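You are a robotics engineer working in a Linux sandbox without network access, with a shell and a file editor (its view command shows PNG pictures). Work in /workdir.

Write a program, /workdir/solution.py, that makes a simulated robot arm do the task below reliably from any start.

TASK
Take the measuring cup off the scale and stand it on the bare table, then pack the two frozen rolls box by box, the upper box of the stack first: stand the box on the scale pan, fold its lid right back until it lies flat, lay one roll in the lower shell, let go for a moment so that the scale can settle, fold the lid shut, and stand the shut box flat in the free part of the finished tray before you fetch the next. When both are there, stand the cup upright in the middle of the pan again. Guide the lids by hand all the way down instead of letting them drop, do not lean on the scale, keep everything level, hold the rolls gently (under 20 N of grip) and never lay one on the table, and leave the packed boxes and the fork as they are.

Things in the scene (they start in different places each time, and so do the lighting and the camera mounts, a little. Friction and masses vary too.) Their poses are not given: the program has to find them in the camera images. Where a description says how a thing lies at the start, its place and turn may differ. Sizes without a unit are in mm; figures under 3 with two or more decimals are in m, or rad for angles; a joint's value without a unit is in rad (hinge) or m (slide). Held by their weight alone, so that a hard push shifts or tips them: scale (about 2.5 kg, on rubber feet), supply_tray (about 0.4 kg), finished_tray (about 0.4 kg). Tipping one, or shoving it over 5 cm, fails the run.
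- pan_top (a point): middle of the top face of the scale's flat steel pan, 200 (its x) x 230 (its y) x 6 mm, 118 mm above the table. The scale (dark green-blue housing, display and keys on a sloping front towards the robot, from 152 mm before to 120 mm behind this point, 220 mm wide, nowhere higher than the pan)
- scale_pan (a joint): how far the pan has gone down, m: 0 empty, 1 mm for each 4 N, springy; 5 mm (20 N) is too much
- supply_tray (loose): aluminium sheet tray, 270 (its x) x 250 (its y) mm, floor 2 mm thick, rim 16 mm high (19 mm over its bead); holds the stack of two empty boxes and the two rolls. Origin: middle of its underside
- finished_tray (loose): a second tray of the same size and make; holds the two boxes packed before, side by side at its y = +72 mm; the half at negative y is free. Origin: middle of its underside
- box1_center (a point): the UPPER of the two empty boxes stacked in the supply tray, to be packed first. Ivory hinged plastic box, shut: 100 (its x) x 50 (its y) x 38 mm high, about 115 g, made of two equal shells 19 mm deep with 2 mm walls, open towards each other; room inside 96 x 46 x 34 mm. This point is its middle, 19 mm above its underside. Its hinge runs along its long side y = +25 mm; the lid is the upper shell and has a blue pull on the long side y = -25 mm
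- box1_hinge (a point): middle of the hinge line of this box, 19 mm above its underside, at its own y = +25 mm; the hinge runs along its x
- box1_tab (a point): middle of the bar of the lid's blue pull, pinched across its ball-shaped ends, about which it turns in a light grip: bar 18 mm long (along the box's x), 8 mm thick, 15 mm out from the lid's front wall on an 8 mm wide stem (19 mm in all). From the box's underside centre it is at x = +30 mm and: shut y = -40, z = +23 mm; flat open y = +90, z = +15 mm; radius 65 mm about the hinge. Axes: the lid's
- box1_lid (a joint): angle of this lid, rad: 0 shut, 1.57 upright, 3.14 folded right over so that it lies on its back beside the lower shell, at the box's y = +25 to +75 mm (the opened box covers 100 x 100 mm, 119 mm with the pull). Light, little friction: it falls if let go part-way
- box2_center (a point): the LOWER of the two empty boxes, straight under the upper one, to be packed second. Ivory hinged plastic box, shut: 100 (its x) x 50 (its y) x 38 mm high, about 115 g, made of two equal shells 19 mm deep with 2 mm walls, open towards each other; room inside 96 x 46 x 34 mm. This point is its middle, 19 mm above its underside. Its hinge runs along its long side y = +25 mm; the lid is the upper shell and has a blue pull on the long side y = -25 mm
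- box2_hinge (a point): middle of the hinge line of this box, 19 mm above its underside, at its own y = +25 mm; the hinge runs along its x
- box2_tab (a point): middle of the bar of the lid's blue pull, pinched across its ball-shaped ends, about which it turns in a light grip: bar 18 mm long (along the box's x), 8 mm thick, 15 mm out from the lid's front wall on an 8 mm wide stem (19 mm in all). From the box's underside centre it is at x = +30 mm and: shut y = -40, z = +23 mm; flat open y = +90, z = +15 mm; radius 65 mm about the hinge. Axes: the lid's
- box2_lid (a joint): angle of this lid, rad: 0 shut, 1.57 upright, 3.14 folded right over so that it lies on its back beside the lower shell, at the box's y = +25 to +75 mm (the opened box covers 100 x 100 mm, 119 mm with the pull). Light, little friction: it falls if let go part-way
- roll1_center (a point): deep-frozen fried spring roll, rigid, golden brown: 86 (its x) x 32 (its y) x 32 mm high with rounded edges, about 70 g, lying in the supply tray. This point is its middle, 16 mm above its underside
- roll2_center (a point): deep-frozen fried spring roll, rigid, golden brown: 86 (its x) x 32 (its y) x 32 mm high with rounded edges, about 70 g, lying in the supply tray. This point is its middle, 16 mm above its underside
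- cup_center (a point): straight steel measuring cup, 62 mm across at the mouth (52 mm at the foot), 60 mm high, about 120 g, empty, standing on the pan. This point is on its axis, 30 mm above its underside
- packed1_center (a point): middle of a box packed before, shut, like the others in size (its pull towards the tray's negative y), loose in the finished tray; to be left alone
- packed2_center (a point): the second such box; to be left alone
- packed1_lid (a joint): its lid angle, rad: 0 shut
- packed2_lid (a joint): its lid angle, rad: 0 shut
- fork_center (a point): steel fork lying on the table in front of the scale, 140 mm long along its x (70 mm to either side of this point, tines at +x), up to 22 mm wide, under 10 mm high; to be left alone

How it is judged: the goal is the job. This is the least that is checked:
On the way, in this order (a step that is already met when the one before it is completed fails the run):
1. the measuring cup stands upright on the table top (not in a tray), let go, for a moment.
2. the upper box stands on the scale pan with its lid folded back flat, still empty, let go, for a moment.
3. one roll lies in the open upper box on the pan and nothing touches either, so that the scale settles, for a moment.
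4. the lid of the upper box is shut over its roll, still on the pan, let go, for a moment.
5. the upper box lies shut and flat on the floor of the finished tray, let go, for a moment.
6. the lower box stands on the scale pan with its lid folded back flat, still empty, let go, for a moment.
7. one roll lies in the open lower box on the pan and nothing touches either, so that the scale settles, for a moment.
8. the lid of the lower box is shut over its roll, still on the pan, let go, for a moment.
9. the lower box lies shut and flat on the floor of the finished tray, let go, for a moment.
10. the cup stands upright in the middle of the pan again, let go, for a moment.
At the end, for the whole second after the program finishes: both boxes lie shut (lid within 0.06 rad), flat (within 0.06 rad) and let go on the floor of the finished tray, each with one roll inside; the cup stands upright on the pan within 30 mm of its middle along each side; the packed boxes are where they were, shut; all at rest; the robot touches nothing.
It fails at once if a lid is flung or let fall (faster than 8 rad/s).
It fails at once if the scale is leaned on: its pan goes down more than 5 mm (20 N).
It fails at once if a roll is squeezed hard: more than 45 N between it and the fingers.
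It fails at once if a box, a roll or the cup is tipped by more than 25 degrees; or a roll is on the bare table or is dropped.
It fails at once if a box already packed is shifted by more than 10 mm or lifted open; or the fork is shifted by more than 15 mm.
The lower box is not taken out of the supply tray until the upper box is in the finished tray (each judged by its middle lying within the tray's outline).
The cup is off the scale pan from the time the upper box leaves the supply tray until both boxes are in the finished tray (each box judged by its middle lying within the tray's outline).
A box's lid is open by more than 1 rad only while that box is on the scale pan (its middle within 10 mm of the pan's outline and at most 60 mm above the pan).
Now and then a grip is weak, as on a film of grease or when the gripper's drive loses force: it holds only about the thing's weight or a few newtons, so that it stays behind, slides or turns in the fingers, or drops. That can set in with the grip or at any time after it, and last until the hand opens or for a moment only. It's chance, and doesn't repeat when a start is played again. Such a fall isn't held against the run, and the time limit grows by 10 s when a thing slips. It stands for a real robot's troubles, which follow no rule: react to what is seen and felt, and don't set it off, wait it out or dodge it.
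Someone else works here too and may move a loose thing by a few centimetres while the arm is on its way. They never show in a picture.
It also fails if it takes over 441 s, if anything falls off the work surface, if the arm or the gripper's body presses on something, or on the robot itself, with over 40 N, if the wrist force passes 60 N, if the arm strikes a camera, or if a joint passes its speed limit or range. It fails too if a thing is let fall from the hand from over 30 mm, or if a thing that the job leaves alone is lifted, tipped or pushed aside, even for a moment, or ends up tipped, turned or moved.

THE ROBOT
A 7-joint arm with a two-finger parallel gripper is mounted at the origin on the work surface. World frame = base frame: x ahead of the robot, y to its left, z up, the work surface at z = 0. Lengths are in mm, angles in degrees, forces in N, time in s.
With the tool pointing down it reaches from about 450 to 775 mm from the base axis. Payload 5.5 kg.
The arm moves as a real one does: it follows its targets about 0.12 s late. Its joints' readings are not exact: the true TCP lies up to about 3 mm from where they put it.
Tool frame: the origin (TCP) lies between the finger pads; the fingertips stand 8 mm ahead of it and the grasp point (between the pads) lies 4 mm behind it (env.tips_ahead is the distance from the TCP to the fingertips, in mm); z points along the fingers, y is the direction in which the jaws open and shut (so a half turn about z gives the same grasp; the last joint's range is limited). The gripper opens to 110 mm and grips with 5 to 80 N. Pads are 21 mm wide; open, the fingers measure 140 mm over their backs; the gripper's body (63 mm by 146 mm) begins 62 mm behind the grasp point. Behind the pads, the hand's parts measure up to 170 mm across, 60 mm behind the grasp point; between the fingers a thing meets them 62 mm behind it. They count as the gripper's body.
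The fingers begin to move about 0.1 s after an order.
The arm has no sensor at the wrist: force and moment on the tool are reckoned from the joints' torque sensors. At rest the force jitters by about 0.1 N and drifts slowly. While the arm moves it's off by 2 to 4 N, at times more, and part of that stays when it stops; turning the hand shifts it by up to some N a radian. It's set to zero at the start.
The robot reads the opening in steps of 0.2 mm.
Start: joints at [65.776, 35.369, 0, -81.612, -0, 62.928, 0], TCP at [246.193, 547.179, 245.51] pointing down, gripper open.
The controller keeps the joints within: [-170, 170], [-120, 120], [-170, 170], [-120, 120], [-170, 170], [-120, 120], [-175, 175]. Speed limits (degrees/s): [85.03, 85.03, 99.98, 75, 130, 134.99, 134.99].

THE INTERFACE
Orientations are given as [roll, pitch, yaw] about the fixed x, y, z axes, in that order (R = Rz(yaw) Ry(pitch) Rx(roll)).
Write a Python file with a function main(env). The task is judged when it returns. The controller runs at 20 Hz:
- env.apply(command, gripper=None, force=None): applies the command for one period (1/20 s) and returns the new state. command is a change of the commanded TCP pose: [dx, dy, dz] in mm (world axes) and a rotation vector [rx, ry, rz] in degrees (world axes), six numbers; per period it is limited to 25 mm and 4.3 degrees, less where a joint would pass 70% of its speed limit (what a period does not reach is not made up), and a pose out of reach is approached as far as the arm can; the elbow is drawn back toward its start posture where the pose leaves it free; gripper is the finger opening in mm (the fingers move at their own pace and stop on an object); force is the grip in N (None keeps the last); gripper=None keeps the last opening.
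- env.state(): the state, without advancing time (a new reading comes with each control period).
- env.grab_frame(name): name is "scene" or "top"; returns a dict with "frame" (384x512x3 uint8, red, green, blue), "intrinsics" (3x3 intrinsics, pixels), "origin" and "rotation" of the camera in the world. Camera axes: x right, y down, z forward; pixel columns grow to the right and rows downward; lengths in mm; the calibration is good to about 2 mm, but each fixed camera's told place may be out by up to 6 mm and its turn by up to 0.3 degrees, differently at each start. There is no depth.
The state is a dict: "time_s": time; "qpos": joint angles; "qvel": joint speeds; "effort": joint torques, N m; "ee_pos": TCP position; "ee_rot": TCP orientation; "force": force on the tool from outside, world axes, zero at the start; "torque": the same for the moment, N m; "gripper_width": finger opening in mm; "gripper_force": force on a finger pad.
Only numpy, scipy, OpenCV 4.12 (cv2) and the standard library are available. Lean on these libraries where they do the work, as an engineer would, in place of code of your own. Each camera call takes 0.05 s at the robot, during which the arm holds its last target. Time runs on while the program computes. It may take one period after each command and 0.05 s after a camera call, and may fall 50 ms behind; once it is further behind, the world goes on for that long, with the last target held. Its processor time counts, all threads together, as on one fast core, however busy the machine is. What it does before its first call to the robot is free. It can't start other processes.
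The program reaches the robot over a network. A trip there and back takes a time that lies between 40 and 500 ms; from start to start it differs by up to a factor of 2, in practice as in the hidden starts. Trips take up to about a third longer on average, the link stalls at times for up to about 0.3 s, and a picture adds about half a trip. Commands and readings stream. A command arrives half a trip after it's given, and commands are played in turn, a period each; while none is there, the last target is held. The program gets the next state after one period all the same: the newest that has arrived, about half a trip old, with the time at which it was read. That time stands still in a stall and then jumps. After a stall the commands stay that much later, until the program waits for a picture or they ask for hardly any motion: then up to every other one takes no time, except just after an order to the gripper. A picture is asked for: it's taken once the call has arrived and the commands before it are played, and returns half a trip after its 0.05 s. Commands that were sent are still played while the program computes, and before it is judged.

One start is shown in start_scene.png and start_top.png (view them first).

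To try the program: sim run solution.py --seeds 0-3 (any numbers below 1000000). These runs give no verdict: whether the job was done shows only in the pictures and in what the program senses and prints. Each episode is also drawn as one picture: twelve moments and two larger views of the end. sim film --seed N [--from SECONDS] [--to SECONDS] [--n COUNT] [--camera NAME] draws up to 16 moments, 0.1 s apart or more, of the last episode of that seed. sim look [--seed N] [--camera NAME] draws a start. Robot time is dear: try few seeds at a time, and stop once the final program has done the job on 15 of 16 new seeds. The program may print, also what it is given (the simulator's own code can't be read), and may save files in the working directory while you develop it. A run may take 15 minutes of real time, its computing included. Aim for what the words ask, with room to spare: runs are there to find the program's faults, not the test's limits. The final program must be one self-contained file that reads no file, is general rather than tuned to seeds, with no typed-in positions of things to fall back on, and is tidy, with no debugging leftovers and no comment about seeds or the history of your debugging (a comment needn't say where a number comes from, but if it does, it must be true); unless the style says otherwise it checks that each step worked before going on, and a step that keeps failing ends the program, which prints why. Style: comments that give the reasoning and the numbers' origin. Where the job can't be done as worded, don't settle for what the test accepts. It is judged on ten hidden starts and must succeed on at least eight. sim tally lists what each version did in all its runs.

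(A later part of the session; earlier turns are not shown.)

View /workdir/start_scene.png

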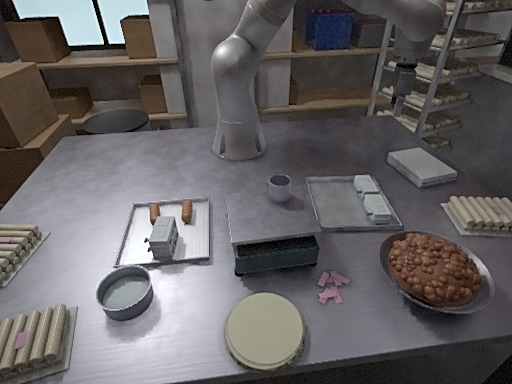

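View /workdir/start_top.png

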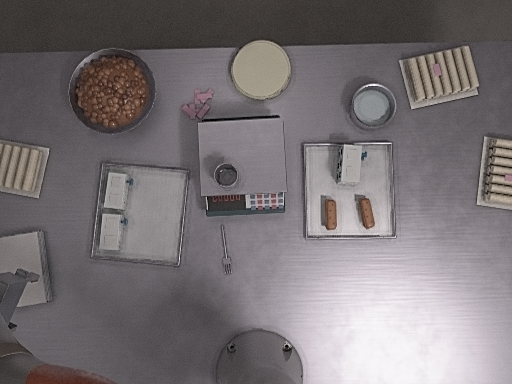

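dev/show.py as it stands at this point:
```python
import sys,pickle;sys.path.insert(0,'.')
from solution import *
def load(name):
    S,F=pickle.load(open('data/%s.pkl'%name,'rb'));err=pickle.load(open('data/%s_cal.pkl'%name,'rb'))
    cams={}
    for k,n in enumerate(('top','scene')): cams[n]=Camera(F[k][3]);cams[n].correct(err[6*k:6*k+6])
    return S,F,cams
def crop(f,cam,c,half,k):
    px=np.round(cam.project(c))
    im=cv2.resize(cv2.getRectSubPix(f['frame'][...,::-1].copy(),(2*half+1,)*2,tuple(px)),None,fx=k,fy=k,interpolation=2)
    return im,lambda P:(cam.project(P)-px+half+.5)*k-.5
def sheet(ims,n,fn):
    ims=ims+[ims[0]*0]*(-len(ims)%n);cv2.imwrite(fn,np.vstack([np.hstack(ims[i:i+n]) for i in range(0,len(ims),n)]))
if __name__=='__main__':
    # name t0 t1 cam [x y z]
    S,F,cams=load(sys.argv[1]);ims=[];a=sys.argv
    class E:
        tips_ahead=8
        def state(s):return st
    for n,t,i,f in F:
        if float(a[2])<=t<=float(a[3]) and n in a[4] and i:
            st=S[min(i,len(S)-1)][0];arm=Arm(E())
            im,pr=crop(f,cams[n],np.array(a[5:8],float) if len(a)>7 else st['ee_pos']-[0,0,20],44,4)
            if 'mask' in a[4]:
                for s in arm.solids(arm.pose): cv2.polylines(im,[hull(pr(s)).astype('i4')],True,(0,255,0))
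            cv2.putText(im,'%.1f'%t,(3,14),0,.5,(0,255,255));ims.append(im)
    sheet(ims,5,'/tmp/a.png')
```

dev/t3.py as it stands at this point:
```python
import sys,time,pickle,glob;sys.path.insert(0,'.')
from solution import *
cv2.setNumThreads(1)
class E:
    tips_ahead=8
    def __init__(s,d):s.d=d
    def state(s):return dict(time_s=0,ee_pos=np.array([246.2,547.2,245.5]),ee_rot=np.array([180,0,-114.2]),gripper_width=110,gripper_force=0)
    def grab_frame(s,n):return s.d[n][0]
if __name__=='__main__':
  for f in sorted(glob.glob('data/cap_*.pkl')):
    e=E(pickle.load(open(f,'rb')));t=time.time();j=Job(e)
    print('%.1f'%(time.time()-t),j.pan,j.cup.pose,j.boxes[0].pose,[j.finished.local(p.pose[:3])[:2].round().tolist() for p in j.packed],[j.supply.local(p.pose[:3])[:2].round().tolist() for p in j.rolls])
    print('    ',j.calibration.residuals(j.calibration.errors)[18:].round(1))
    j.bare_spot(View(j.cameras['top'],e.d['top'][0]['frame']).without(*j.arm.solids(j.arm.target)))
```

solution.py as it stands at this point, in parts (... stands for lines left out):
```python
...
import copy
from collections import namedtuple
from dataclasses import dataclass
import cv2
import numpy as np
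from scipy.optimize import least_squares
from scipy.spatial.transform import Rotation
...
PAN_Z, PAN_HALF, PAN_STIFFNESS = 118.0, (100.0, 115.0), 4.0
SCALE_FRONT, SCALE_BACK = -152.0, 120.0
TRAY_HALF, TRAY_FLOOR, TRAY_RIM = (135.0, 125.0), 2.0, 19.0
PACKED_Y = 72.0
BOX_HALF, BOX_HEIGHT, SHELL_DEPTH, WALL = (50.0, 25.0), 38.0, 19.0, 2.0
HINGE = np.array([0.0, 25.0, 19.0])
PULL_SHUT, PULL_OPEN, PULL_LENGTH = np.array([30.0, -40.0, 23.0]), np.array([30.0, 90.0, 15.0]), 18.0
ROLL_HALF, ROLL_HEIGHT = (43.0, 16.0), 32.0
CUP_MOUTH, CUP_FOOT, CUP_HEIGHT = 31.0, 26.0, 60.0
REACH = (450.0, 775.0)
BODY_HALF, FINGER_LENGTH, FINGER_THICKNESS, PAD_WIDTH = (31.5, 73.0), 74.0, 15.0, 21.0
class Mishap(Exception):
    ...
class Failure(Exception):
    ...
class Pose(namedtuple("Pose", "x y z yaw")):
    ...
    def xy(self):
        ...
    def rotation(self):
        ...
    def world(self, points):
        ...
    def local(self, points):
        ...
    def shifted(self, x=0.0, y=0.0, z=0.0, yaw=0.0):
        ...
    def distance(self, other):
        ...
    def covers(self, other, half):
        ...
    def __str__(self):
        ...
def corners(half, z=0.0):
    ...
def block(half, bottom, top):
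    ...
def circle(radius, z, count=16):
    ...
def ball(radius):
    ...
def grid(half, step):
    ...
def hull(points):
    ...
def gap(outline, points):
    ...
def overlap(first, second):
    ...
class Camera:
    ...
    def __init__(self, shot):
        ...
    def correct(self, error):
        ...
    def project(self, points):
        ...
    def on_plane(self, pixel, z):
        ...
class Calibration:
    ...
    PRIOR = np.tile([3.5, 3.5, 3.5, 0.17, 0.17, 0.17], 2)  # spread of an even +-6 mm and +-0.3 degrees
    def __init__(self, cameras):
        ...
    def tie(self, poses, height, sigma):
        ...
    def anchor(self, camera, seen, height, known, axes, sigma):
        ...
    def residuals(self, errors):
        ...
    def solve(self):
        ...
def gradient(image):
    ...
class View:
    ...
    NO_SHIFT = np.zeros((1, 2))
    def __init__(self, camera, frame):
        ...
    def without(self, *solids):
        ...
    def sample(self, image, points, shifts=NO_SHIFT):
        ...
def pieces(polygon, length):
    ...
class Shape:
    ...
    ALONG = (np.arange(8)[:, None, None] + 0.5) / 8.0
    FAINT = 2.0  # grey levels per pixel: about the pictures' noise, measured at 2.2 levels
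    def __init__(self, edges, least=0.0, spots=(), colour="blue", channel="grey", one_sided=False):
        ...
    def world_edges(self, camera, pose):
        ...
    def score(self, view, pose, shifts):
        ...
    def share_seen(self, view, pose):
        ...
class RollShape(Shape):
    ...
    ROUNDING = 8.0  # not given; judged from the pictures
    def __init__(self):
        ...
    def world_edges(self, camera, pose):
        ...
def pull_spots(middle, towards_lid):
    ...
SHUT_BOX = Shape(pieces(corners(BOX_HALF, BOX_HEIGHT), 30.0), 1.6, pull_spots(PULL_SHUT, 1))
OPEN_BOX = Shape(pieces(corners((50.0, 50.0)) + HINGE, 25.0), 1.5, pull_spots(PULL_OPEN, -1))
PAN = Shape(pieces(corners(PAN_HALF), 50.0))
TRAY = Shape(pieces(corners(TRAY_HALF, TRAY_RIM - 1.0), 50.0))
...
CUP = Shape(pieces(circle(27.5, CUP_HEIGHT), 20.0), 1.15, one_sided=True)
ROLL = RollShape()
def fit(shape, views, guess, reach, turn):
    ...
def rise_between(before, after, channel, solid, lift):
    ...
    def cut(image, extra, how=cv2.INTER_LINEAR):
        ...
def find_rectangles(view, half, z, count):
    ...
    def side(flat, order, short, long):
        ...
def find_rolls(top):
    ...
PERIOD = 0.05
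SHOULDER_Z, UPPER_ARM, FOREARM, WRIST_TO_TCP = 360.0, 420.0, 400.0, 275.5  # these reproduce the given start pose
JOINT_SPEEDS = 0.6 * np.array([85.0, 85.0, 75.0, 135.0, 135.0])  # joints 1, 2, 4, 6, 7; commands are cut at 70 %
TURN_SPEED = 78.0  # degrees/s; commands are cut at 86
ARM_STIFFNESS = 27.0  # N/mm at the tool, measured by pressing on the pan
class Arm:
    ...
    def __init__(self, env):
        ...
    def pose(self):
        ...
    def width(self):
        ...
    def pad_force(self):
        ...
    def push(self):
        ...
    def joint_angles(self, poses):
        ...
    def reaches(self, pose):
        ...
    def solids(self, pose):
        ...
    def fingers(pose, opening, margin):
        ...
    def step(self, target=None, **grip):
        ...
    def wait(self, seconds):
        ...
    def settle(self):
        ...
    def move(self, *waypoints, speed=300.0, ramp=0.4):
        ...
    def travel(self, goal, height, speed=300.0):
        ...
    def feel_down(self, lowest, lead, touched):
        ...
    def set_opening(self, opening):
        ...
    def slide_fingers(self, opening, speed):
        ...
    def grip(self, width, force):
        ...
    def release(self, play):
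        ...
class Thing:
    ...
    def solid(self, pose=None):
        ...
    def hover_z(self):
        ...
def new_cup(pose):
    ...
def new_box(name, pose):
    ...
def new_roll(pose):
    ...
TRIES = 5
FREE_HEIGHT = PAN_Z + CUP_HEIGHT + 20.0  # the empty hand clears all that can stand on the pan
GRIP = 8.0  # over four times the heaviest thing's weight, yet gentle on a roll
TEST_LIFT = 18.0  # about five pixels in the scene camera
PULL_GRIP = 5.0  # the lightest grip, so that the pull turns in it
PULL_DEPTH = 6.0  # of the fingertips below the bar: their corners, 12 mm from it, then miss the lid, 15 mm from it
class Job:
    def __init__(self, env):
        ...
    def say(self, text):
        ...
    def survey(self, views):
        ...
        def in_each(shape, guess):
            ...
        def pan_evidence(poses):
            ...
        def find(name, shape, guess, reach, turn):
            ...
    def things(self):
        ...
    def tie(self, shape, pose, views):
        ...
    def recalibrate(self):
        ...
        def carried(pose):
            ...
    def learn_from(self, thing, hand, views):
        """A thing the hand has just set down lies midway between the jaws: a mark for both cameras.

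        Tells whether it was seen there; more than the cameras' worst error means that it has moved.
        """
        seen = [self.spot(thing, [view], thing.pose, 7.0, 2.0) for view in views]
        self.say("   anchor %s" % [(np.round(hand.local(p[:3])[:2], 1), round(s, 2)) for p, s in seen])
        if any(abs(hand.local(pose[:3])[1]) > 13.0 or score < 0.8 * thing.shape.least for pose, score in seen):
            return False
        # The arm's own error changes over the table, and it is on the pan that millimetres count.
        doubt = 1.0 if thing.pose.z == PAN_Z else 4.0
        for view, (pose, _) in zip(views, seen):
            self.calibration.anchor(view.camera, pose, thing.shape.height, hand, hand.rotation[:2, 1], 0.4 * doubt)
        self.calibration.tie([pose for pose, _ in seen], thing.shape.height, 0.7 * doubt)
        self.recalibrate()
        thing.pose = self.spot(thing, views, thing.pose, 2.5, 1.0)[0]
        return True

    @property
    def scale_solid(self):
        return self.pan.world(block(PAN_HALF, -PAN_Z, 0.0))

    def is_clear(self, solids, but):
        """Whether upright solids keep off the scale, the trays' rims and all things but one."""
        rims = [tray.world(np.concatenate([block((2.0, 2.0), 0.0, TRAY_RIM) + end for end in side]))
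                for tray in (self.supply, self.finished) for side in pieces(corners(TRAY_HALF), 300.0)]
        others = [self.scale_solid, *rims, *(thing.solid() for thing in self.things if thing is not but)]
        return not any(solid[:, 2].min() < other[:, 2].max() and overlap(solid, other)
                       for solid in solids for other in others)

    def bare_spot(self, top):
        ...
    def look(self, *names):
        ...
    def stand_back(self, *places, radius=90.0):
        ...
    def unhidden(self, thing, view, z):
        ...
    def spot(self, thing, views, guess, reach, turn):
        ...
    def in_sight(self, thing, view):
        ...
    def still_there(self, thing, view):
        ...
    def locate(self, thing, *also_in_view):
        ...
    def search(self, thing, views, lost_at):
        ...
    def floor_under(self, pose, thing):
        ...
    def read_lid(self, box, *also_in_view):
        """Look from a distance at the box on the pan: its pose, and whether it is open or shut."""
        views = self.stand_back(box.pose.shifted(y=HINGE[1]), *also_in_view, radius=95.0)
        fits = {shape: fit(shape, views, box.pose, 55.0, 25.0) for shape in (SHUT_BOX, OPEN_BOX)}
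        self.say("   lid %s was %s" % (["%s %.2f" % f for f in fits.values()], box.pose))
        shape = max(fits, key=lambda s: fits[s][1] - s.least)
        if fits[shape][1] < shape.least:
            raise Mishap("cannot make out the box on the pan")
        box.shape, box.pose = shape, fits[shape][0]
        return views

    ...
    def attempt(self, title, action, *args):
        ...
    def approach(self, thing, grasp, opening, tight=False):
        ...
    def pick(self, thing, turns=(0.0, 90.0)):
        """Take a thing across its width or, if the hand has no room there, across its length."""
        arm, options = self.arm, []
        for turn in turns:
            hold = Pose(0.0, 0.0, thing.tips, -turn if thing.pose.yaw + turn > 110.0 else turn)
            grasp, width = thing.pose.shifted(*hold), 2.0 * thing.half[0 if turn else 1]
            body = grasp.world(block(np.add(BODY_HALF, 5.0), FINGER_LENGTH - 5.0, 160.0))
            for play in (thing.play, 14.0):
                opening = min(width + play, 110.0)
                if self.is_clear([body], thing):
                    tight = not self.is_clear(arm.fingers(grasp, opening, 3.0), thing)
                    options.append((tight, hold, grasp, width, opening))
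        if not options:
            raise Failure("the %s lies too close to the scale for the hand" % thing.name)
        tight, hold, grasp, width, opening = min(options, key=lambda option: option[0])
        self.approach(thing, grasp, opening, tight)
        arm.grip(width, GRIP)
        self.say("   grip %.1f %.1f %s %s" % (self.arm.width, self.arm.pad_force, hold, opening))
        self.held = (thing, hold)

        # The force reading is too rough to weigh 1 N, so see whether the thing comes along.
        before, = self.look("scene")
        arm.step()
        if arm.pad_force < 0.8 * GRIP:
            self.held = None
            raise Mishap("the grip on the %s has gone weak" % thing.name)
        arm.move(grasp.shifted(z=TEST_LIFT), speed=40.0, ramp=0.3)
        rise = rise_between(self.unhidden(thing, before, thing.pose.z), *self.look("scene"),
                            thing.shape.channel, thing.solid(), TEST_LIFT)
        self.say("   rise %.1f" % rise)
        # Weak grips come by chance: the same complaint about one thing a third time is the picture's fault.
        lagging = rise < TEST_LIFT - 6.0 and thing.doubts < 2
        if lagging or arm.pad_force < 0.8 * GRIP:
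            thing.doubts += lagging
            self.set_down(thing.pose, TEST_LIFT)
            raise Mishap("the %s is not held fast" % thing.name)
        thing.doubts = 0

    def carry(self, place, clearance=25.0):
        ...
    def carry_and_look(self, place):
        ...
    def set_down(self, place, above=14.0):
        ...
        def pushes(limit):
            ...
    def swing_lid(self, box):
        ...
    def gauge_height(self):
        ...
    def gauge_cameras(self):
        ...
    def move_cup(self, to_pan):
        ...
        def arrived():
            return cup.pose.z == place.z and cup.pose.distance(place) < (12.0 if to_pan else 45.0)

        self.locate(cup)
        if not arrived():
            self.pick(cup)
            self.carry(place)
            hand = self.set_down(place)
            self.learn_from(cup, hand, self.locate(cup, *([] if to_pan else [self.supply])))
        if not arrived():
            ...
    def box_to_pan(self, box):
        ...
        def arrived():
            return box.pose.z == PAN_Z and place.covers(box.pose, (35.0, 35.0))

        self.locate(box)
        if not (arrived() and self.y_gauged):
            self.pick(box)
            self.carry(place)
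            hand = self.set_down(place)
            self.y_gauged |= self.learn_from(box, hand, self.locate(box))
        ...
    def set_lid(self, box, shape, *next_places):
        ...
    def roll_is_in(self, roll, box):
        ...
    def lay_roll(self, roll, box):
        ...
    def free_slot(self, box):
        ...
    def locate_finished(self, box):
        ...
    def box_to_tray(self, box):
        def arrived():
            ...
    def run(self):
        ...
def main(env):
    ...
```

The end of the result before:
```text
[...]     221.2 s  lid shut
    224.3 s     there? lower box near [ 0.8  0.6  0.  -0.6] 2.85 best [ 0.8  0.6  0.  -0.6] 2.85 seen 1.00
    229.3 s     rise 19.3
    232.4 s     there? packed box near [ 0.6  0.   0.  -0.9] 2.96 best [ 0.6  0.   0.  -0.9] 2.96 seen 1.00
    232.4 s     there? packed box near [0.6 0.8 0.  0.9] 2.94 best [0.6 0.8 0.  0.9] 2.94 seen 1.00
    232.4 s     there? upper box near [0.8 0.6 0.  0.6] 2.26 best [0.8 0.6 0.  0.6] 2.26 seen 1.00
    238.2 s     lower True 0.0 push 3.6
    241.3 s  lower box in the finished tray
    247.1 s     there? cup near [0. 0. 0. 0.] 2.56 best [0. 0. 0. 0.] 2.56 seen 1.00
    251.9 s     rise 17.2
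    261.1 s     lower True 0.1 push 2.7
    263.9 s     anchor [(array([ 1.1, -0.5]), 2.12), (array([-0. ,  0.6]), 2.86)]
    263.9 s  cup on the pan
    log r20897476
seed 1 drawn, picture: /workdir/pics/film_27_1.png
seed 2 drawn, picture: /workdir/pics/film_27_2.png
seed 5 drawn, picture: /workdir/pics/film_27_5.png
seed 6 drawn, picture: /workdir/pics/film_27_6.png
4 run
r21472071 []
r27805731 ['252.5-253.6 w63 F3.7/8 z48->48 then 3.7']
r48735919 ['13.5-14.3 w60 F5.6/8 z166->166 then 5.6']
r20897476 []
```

```bash
cd /workdir; cat > dev/t7.py <<'E'
import sys;sys.path.insert(0,'dev')
from show import *
np.set_printoptions(precision=1,suppress=True,linewidth=200)
for name in sys.argv[1:]:
    S,F,cams=load(name);p0=S[0][0]['ee_pos']
    W=np.array([s[0]['gripper_width'] for s in S]);G=np.array([s[0]['gripper_force'] for s in S]);P=np.array([s[0]['ee_pos'] for s in S])
    H=np.array([s[0]['ee_rot'][2]%360-180 for s in S])
    for i in np.where((G[:-1]>1)&(G[1:]<=1)&(P[1:,2]>125))[0]:
        w=W[i-3];k=[j for j,f in enumerate(F) if f[2]>i and f[0]=='top']
        if not k: continue
        V=[View(cams[F[j][0]],F[j][3]['frame']) for j in(k[0],k[0]+1)]
        if 28<w<34:
            hand=Pose(*P[i,:2],118,H[i]);r=fit(ROLL,V[:1],hand.shifted(z=2),6,3)[0]
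            b=[fit(OPEN_BOX,v,hand,6,2) for v in (V[:1],V[1:],V)]
            print(name,'roll-hand',hand.local(r[:3])[:2],'box top/scene/joint',[(hand.local(q[:3])[:2],round(s,1)) for q,s in b])
        elif 14<w<20:
            op=P[i,2]<141;sh,pl=(OPEN_BOX,PULL_OPEN) if op else (SHUT_BOX,PULL_SHUT)
            hand=Pose(*P[i,:2],118,H[i]-90);g=hand.shifted(-pl[0],-pl[1])
            b=[fit(sh,v,g,7,4)[0] for v in (V[:1],V[1:])]
            print(name,'    pull-hand',['shut','open'][int(op)],[(hand.local(q.world(pl))[:2],round(float(q.yaw-hand.yaw),1)) for q in b])
E
python3 dev/t7.py r88360009 r73852216 r88133671 r21472071 r27805731 r48735919 r20897476 | sed 's/array//g'; python3 dev/show.py r48735919 153 160 scenemask
```

View /tmp/a.png

```text
r88360009     pull-hand open [(([ 0.6, -0.9]), -0.2), (([ 1.4, -1.2]), -1.1)]
r88360009 roll-hand [2.2 0.5] box top/scene/joint [(([ 0.4, -1.1]), 3.3), (([ 0.7, -1. ]), 3.1), (([ 0.1, -1.1]), 3.2)]
r88360009     pull-hand shut [(([-0.5,  1.5]), 0.3), (([0.9, 2. ]), 1.1)]
r88360009     pull-hand open [(([ 2. , -0.7]), -0.9), (([ 1.5, -1.6]), -1.2)]
r88360009 roll-hand [2.2 0.3] box top/scene/joint [(([ 0.1, -1.1]), 3.3), (([-0.1, -1.4]), 3.1), (([-0.1, -1.4]), 3.2)]
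r88360009     pull-hand shut [(([-1.7,  1.6]), 0.3), (([1. , 1.4]), 0.9)]
r73852216     pull-hand open [(([-0.3, -1.5]), -0.9), (([-0.3, -0.4]), -0.4)]
r73852216 roll-hand [1.1 0.5] box top/scene/joint [(([ 0.3, -1.1]), 3.5), (([ 0.8, -0.6]), 3.6), (([ 0.5, -0.8]), 3.5)]
r73852216     pull-hand shut [(([-0.1,  1.7]), 0.6), (([-1.1,  1.6]), 0.9)]
r73852216     pull-hand open [(([-0. , -1.9]), -1.1), (([0., 0.]), -0.5)]
r73852216 roll-hand [1.7 0.6] box top/scene/joint [(([ 0.3, -1.4]), 3.6), (([ 0.6, -0.3]), 3.5), (([ 0.6, -1.4]), 3.5)]
r73852216     pull-hand shut [(([-1. ,  1.1]), 0.6), (([-1.3,  1.4]), 0.6)]
r88133671     pull-hand open [(([ 1.6, -2.7]), -1.2), (([ 1.8, -1.4]), 0.2)]
r88133671 roll-hand [ 2.  -0.3] box top/scene/joint [(([-0.4, -1.2]), 3.2), (([ 2. , -0.6]), 2.6), (([ 0. , -0.3]), 2.9)]
r88133671     pull-hand shut [(([1.2, 1.8]), 1.1), (([1. , 1.2]), 0.0)]
r88133671     pull-hand open [(([ 0.9, -1.4]), -0.5), (([ 1.2, -0.5]), 0.7)]
r88133671 roll-hand [ 2.5 -0.3] box top/scene/joint [(([-0.8, -0.6]), 3.2), (([ 1.7, -0.7]), 2.6), (([-0.2, -0.6]), 2.9)]
r88133671     pull-hand shut [(([1.1, 2.7]), 1.4), (([0.8, 1.1]), -0.3)]
r21472071     pull-hand open [(([ 0.1, -2.1]), -1.2), (([ 1.5, -1.8]), -1.4)]
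r21472071 roll-hand [-0.9 -0.5] box top/scene/joint [(([-0.4, -1.1]), 3.6), (([ 1.3, -1. ]), 2.7), (([ 0.2, -0.9]), 3.2)]
r21472071     pull-hand shut [(([-0.1,  1.9]), 1.7), (([2.8, 1. ]), 0.3)]
r21472071     pull-hand open [(([-0.5,  0.3]), 0.0), (([ 1.3, -1. ]), -0.9)]
r21472071 roll-hand [-1.4 -0.1] box top/scene/joint [(([-1. , -1.6]), 3.6), (([ 0.1, -1.4]), 2.9), (([-0.4, -1.1]), 3.2)]
r21472071     pull-hand shut [(([0.1, 2.8]), 2.8), (([0. , 0.3]), -0.9)]
r27805731     pull-hand open [(([ 0.4, -2. ]), -0.9), (([-0.3, -0.9]), -0.9)]
r27805731 roll-hand [ 1.2 -0.4] box top/scene/joint [(([ 0.7, -1.6]), 3.4), (([-0.5, -0.6]), 3.6), (([ 0.1, -1.1]), 3.5)]
r27805731     pull-hand shut [(([-1. ,  0.4]), 0.6), (([-1.1,  1.7]), 1.4)]
r27805731     pull-hand open [(([ 1. , -2.9]), -1.6), (([ 0.1, -1.5]), -1.1)]
r27805731 roll-hand [ 1.2 -0.7] box top/scene/joint [(([ 0.4, -1.6]), 3.3), (([-0.2, -0.6]), 3.6), (([ 0.1, -1.1]), 3.4)]
r27805731     pull-hand shut [(([-1.5,  0.8]), 0.3), (([-1.1,  2.4]), 1.1)]
r48735919     pull-hand open [(([ 0.6, -1.7]), -1.1), (([-0.2, -0.8]), -0.4)]
r48735919 roll-hand [-0.4  1.1] box top/scene/joint [(([ 0.1, -1.9]), 3.5), (([ 0.1, -1.4]), 3.6), (([ 0.1, -1.7]), 3.6)]
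r48735919     pull-hand shut [(([-1.1,  0.2]), 0.0), (([-0.2,  1.5]), 1.4)]
r48735919     pull-hand open [(([ 0.3, -2. ]), -1.1), (([-0.2, -0.9]), -0.5)]
r48735919 roll-hand [-0.9  1. ] box top/scene/joint [(([ 0.1, -1.7]), 3.5), (([-0.2, -0.9]), 3.6), (([ 0.1, -1.4]), 3.5)]
r48735919     pull-hand shut [(([-0.7,  1.5]), 1.4), (([1.1, 2.4]), 2.6)]
r20897476     pull-hand open [(([-0.3, -0.5]), 0.7), (([ 2.5, -0.6]), -0.7)]
r20897476 roll-hand [ 2.5 -0.5] box top/scene/joint [(([ 0.3, -0.8]), 2.6), (([ 2. , -0.5]), 2.2), (([-1.9, -1.4]), 2.4)]
r20897476     pull-hand shut [(([-0.2,  2.6]), 2.3), (([2.9, 2.7]), 2.3)]
r20897476     pull-hand open [(([ 0.8, -0.8]), -0.5), (([ 1.4, -0.1]), 0.2)]
r20897476 roll-hand [ 2.8 -0.5] box top/scene/joint [(([-1.1, -1.4]), 2.6), (([ 1.4, -0.5]), 2.3), (([ 0.3, -1.1]), 2.3)]
r20897476     pull-hand shut [(([0.3, 1. ]), 0.9), (([2.3, 1.7]), -0.6)]
```

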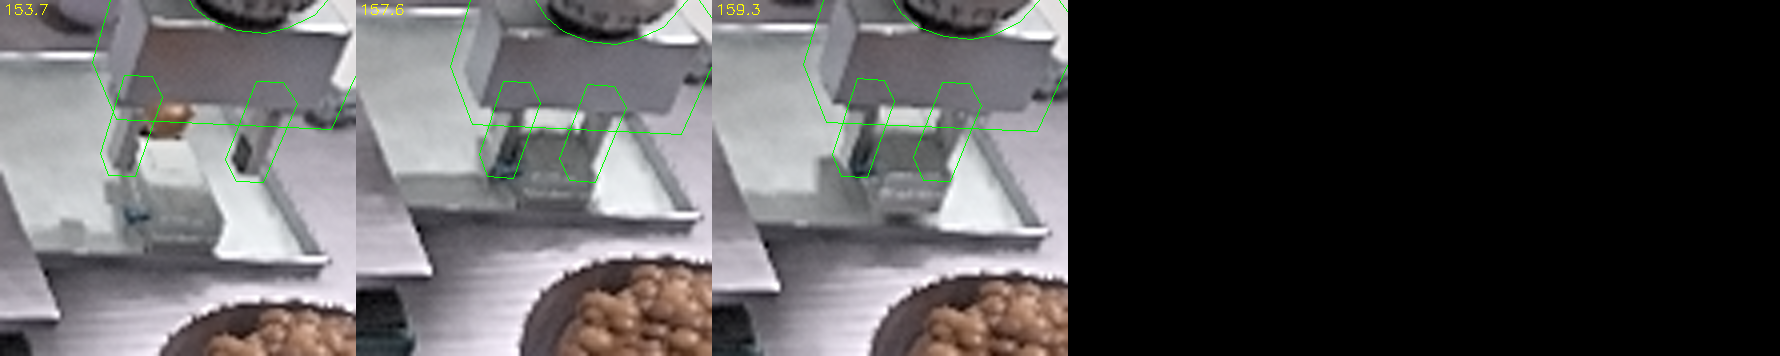

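```bash
cd /workdir; python3 - <<'E'
exec(open('dev/ed.py').read())
between('    def is_clear(','        others = [self.scale_solid','''    def rims(self, margin=0.0):
        """The trays' eight sides as solids."""
        post = block((2.0 + margin, 2.0 + margin), -margin, TRAY_RIM + margin)
        return [tray.world(np.concatenate([post + end for end in side]))
                for tray in (self.supply, self.finished) for side in pieces(corners(TRAY_HALF), 300.0)]

    def is_clear(self, solids, but):
        """Whether upright solids keep off the scale, the trays' rims and all things but one."""
''')
rep('[self.scale_solid, *rims, *(','[self.scale_solid, *self.rims(), *(')
rep('''        rise = rise_between(self.unhidden(thing, before, thing.pose.z), *self.look("scene"),
                            thing.shape.channel, thing.solid(), TEST_LIFT)
''','''        if thing.shape is SHUT_BOX and thing.pose.z <= TRAY_FLOOR:
            before = before.without(*self.rims(5.0))  # a bright rim before its foot would pin the match
        rise = rise_between(self.unhidden(thing, before, thing.pose.z), *self.look("scene"),
                            thing.shape.channel, thing.solid(), TEST_LIFT)
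''')
rep('''        # The arm's own error changes over the table, and it is on the pan that millimetres count.
        doubt = 1.0 if thing.pose.z == PAN_Z else 4.0
''','')
rep('0.4 * doubt','0.4');rep('0.7 * doubt','0.7')
rep('''            hand = self.set_down(place)
            self.learn_from(cup, hand, self.locate(cup, *([] if to_pan else [self.supply])))
''','''            self.set_down(place)
            self.locate(cup, *([] if to_pan else [self.supply]))
''')
rep('''        box.shape, box.pose = shape, fits[shape][0]
''','''        # Lengthwise the top camera is the finer one, and it is the one that measures the rolls.
        both = fits[shape][0]
        x = both.local(fit(shape, views[:1], both, 2.5, 0.0)[0][:3])[0]
        box.shape, box.pose = shape, both.shifted(x)
''')
save()
E
cat > dev/t8.py <<'E'
import sys;sys.path.insert(0,'dev')
from show import *
from t3 import E
for name in sys.argv[1:]:
    S,F,cams=load(name);e=E({'top':[F[0][3]],'scene':[F[1][3]]});j=Job(e);out=[]
    for n in cams: j.cameras[n]=cams[n]
    Fs=[x for x in F if x[0]=='scene' and x[2]]
    for a,b in zip(Fs,Fs[1:]):
        sa,sb=S[a[2]-1],S[b[2]-1]
        if sa[0]['gripper_force']>2 and abs(sb[1][2]-sa[1][2]-18)<.1 and np.abs(sb[1][:2]-sa[1][:2]).max()<.1:
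            j.arm.state=sa[0];j.arm.tcp_above_tips=9.6;h=j.arm.pose;w=j.arm.width
            t=new_roll(h) if w<36 else new_box('b',h) if w<55 else new_cup(h)
            t.pose=h.shifted(z=-t.tips);t.pose=t.pose._replace(z=min((0,2,40,118),key=lambda z:abs(z-t.pose.z)))
            A=View(cams['scene'],a[3]['frame']).without(*j.arm.solids(h));B=View(cams['scene'],b[3]['frame'])
            if t.shape is SHUT_BOX and t.pose.z<=2:A=A.without(*j.rims(5))
            j.boxes[0].pose=j.boxes[1].pose
            out.append('%s%d:%.0f'%(t.name[0],t.pose.z,rise_between(j.unhidden(t,A,t.pose.z),B,t.shape.channel,t.solid(),18)))
    print(name,*out)
E
python3 dev/t8.py r88360009 r41170669 r10458055 r73852216 r88133671 r21472071 r27805731 r48735919 r20897476
```

```text
r88360009 c118:14 c118:16 b40:20 r2:19 b118:15 b2:18 r2:17 b118:19 c0:16
r41170669 c118:21 c118:19 b40:18 r2:18 b118:19 b2:18 b118:18 b118:19 b118:19 b118:19
r10458055 c118:13 c118:16 b40:18 r2:19 r2:19 r2:19 r2:19 r2:19
r73852216 c118:17 c118:19 b40:19 r2:19 b118:19 b2:18 r2:19 b118:18 c0:17
r88133671 c118:18 c118:-0 c118:19 b40:19 r2:18 b118:18 b2:22 r2:17 b118:18 c0:18
r21472071 c118:19 c118:19 b40:18 r2:19 b118:18 b2:20 r2:19 b118:18 c0:17
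r27805731 c118:13 c118:16 b40:18 r2:19 b118:17 b2:18 r2:19 b118:19 c0:17
r48735919 c118:17 c118:17 b40:20 r2:18 b118:17 b2:15 b2:3 b2:14 r2:18 b118:18 c0:19
r20897476 c118:18 c118:19 b40:20 r2:18 b118:19 b2:16 r2:18 b118:19 c0:17
```

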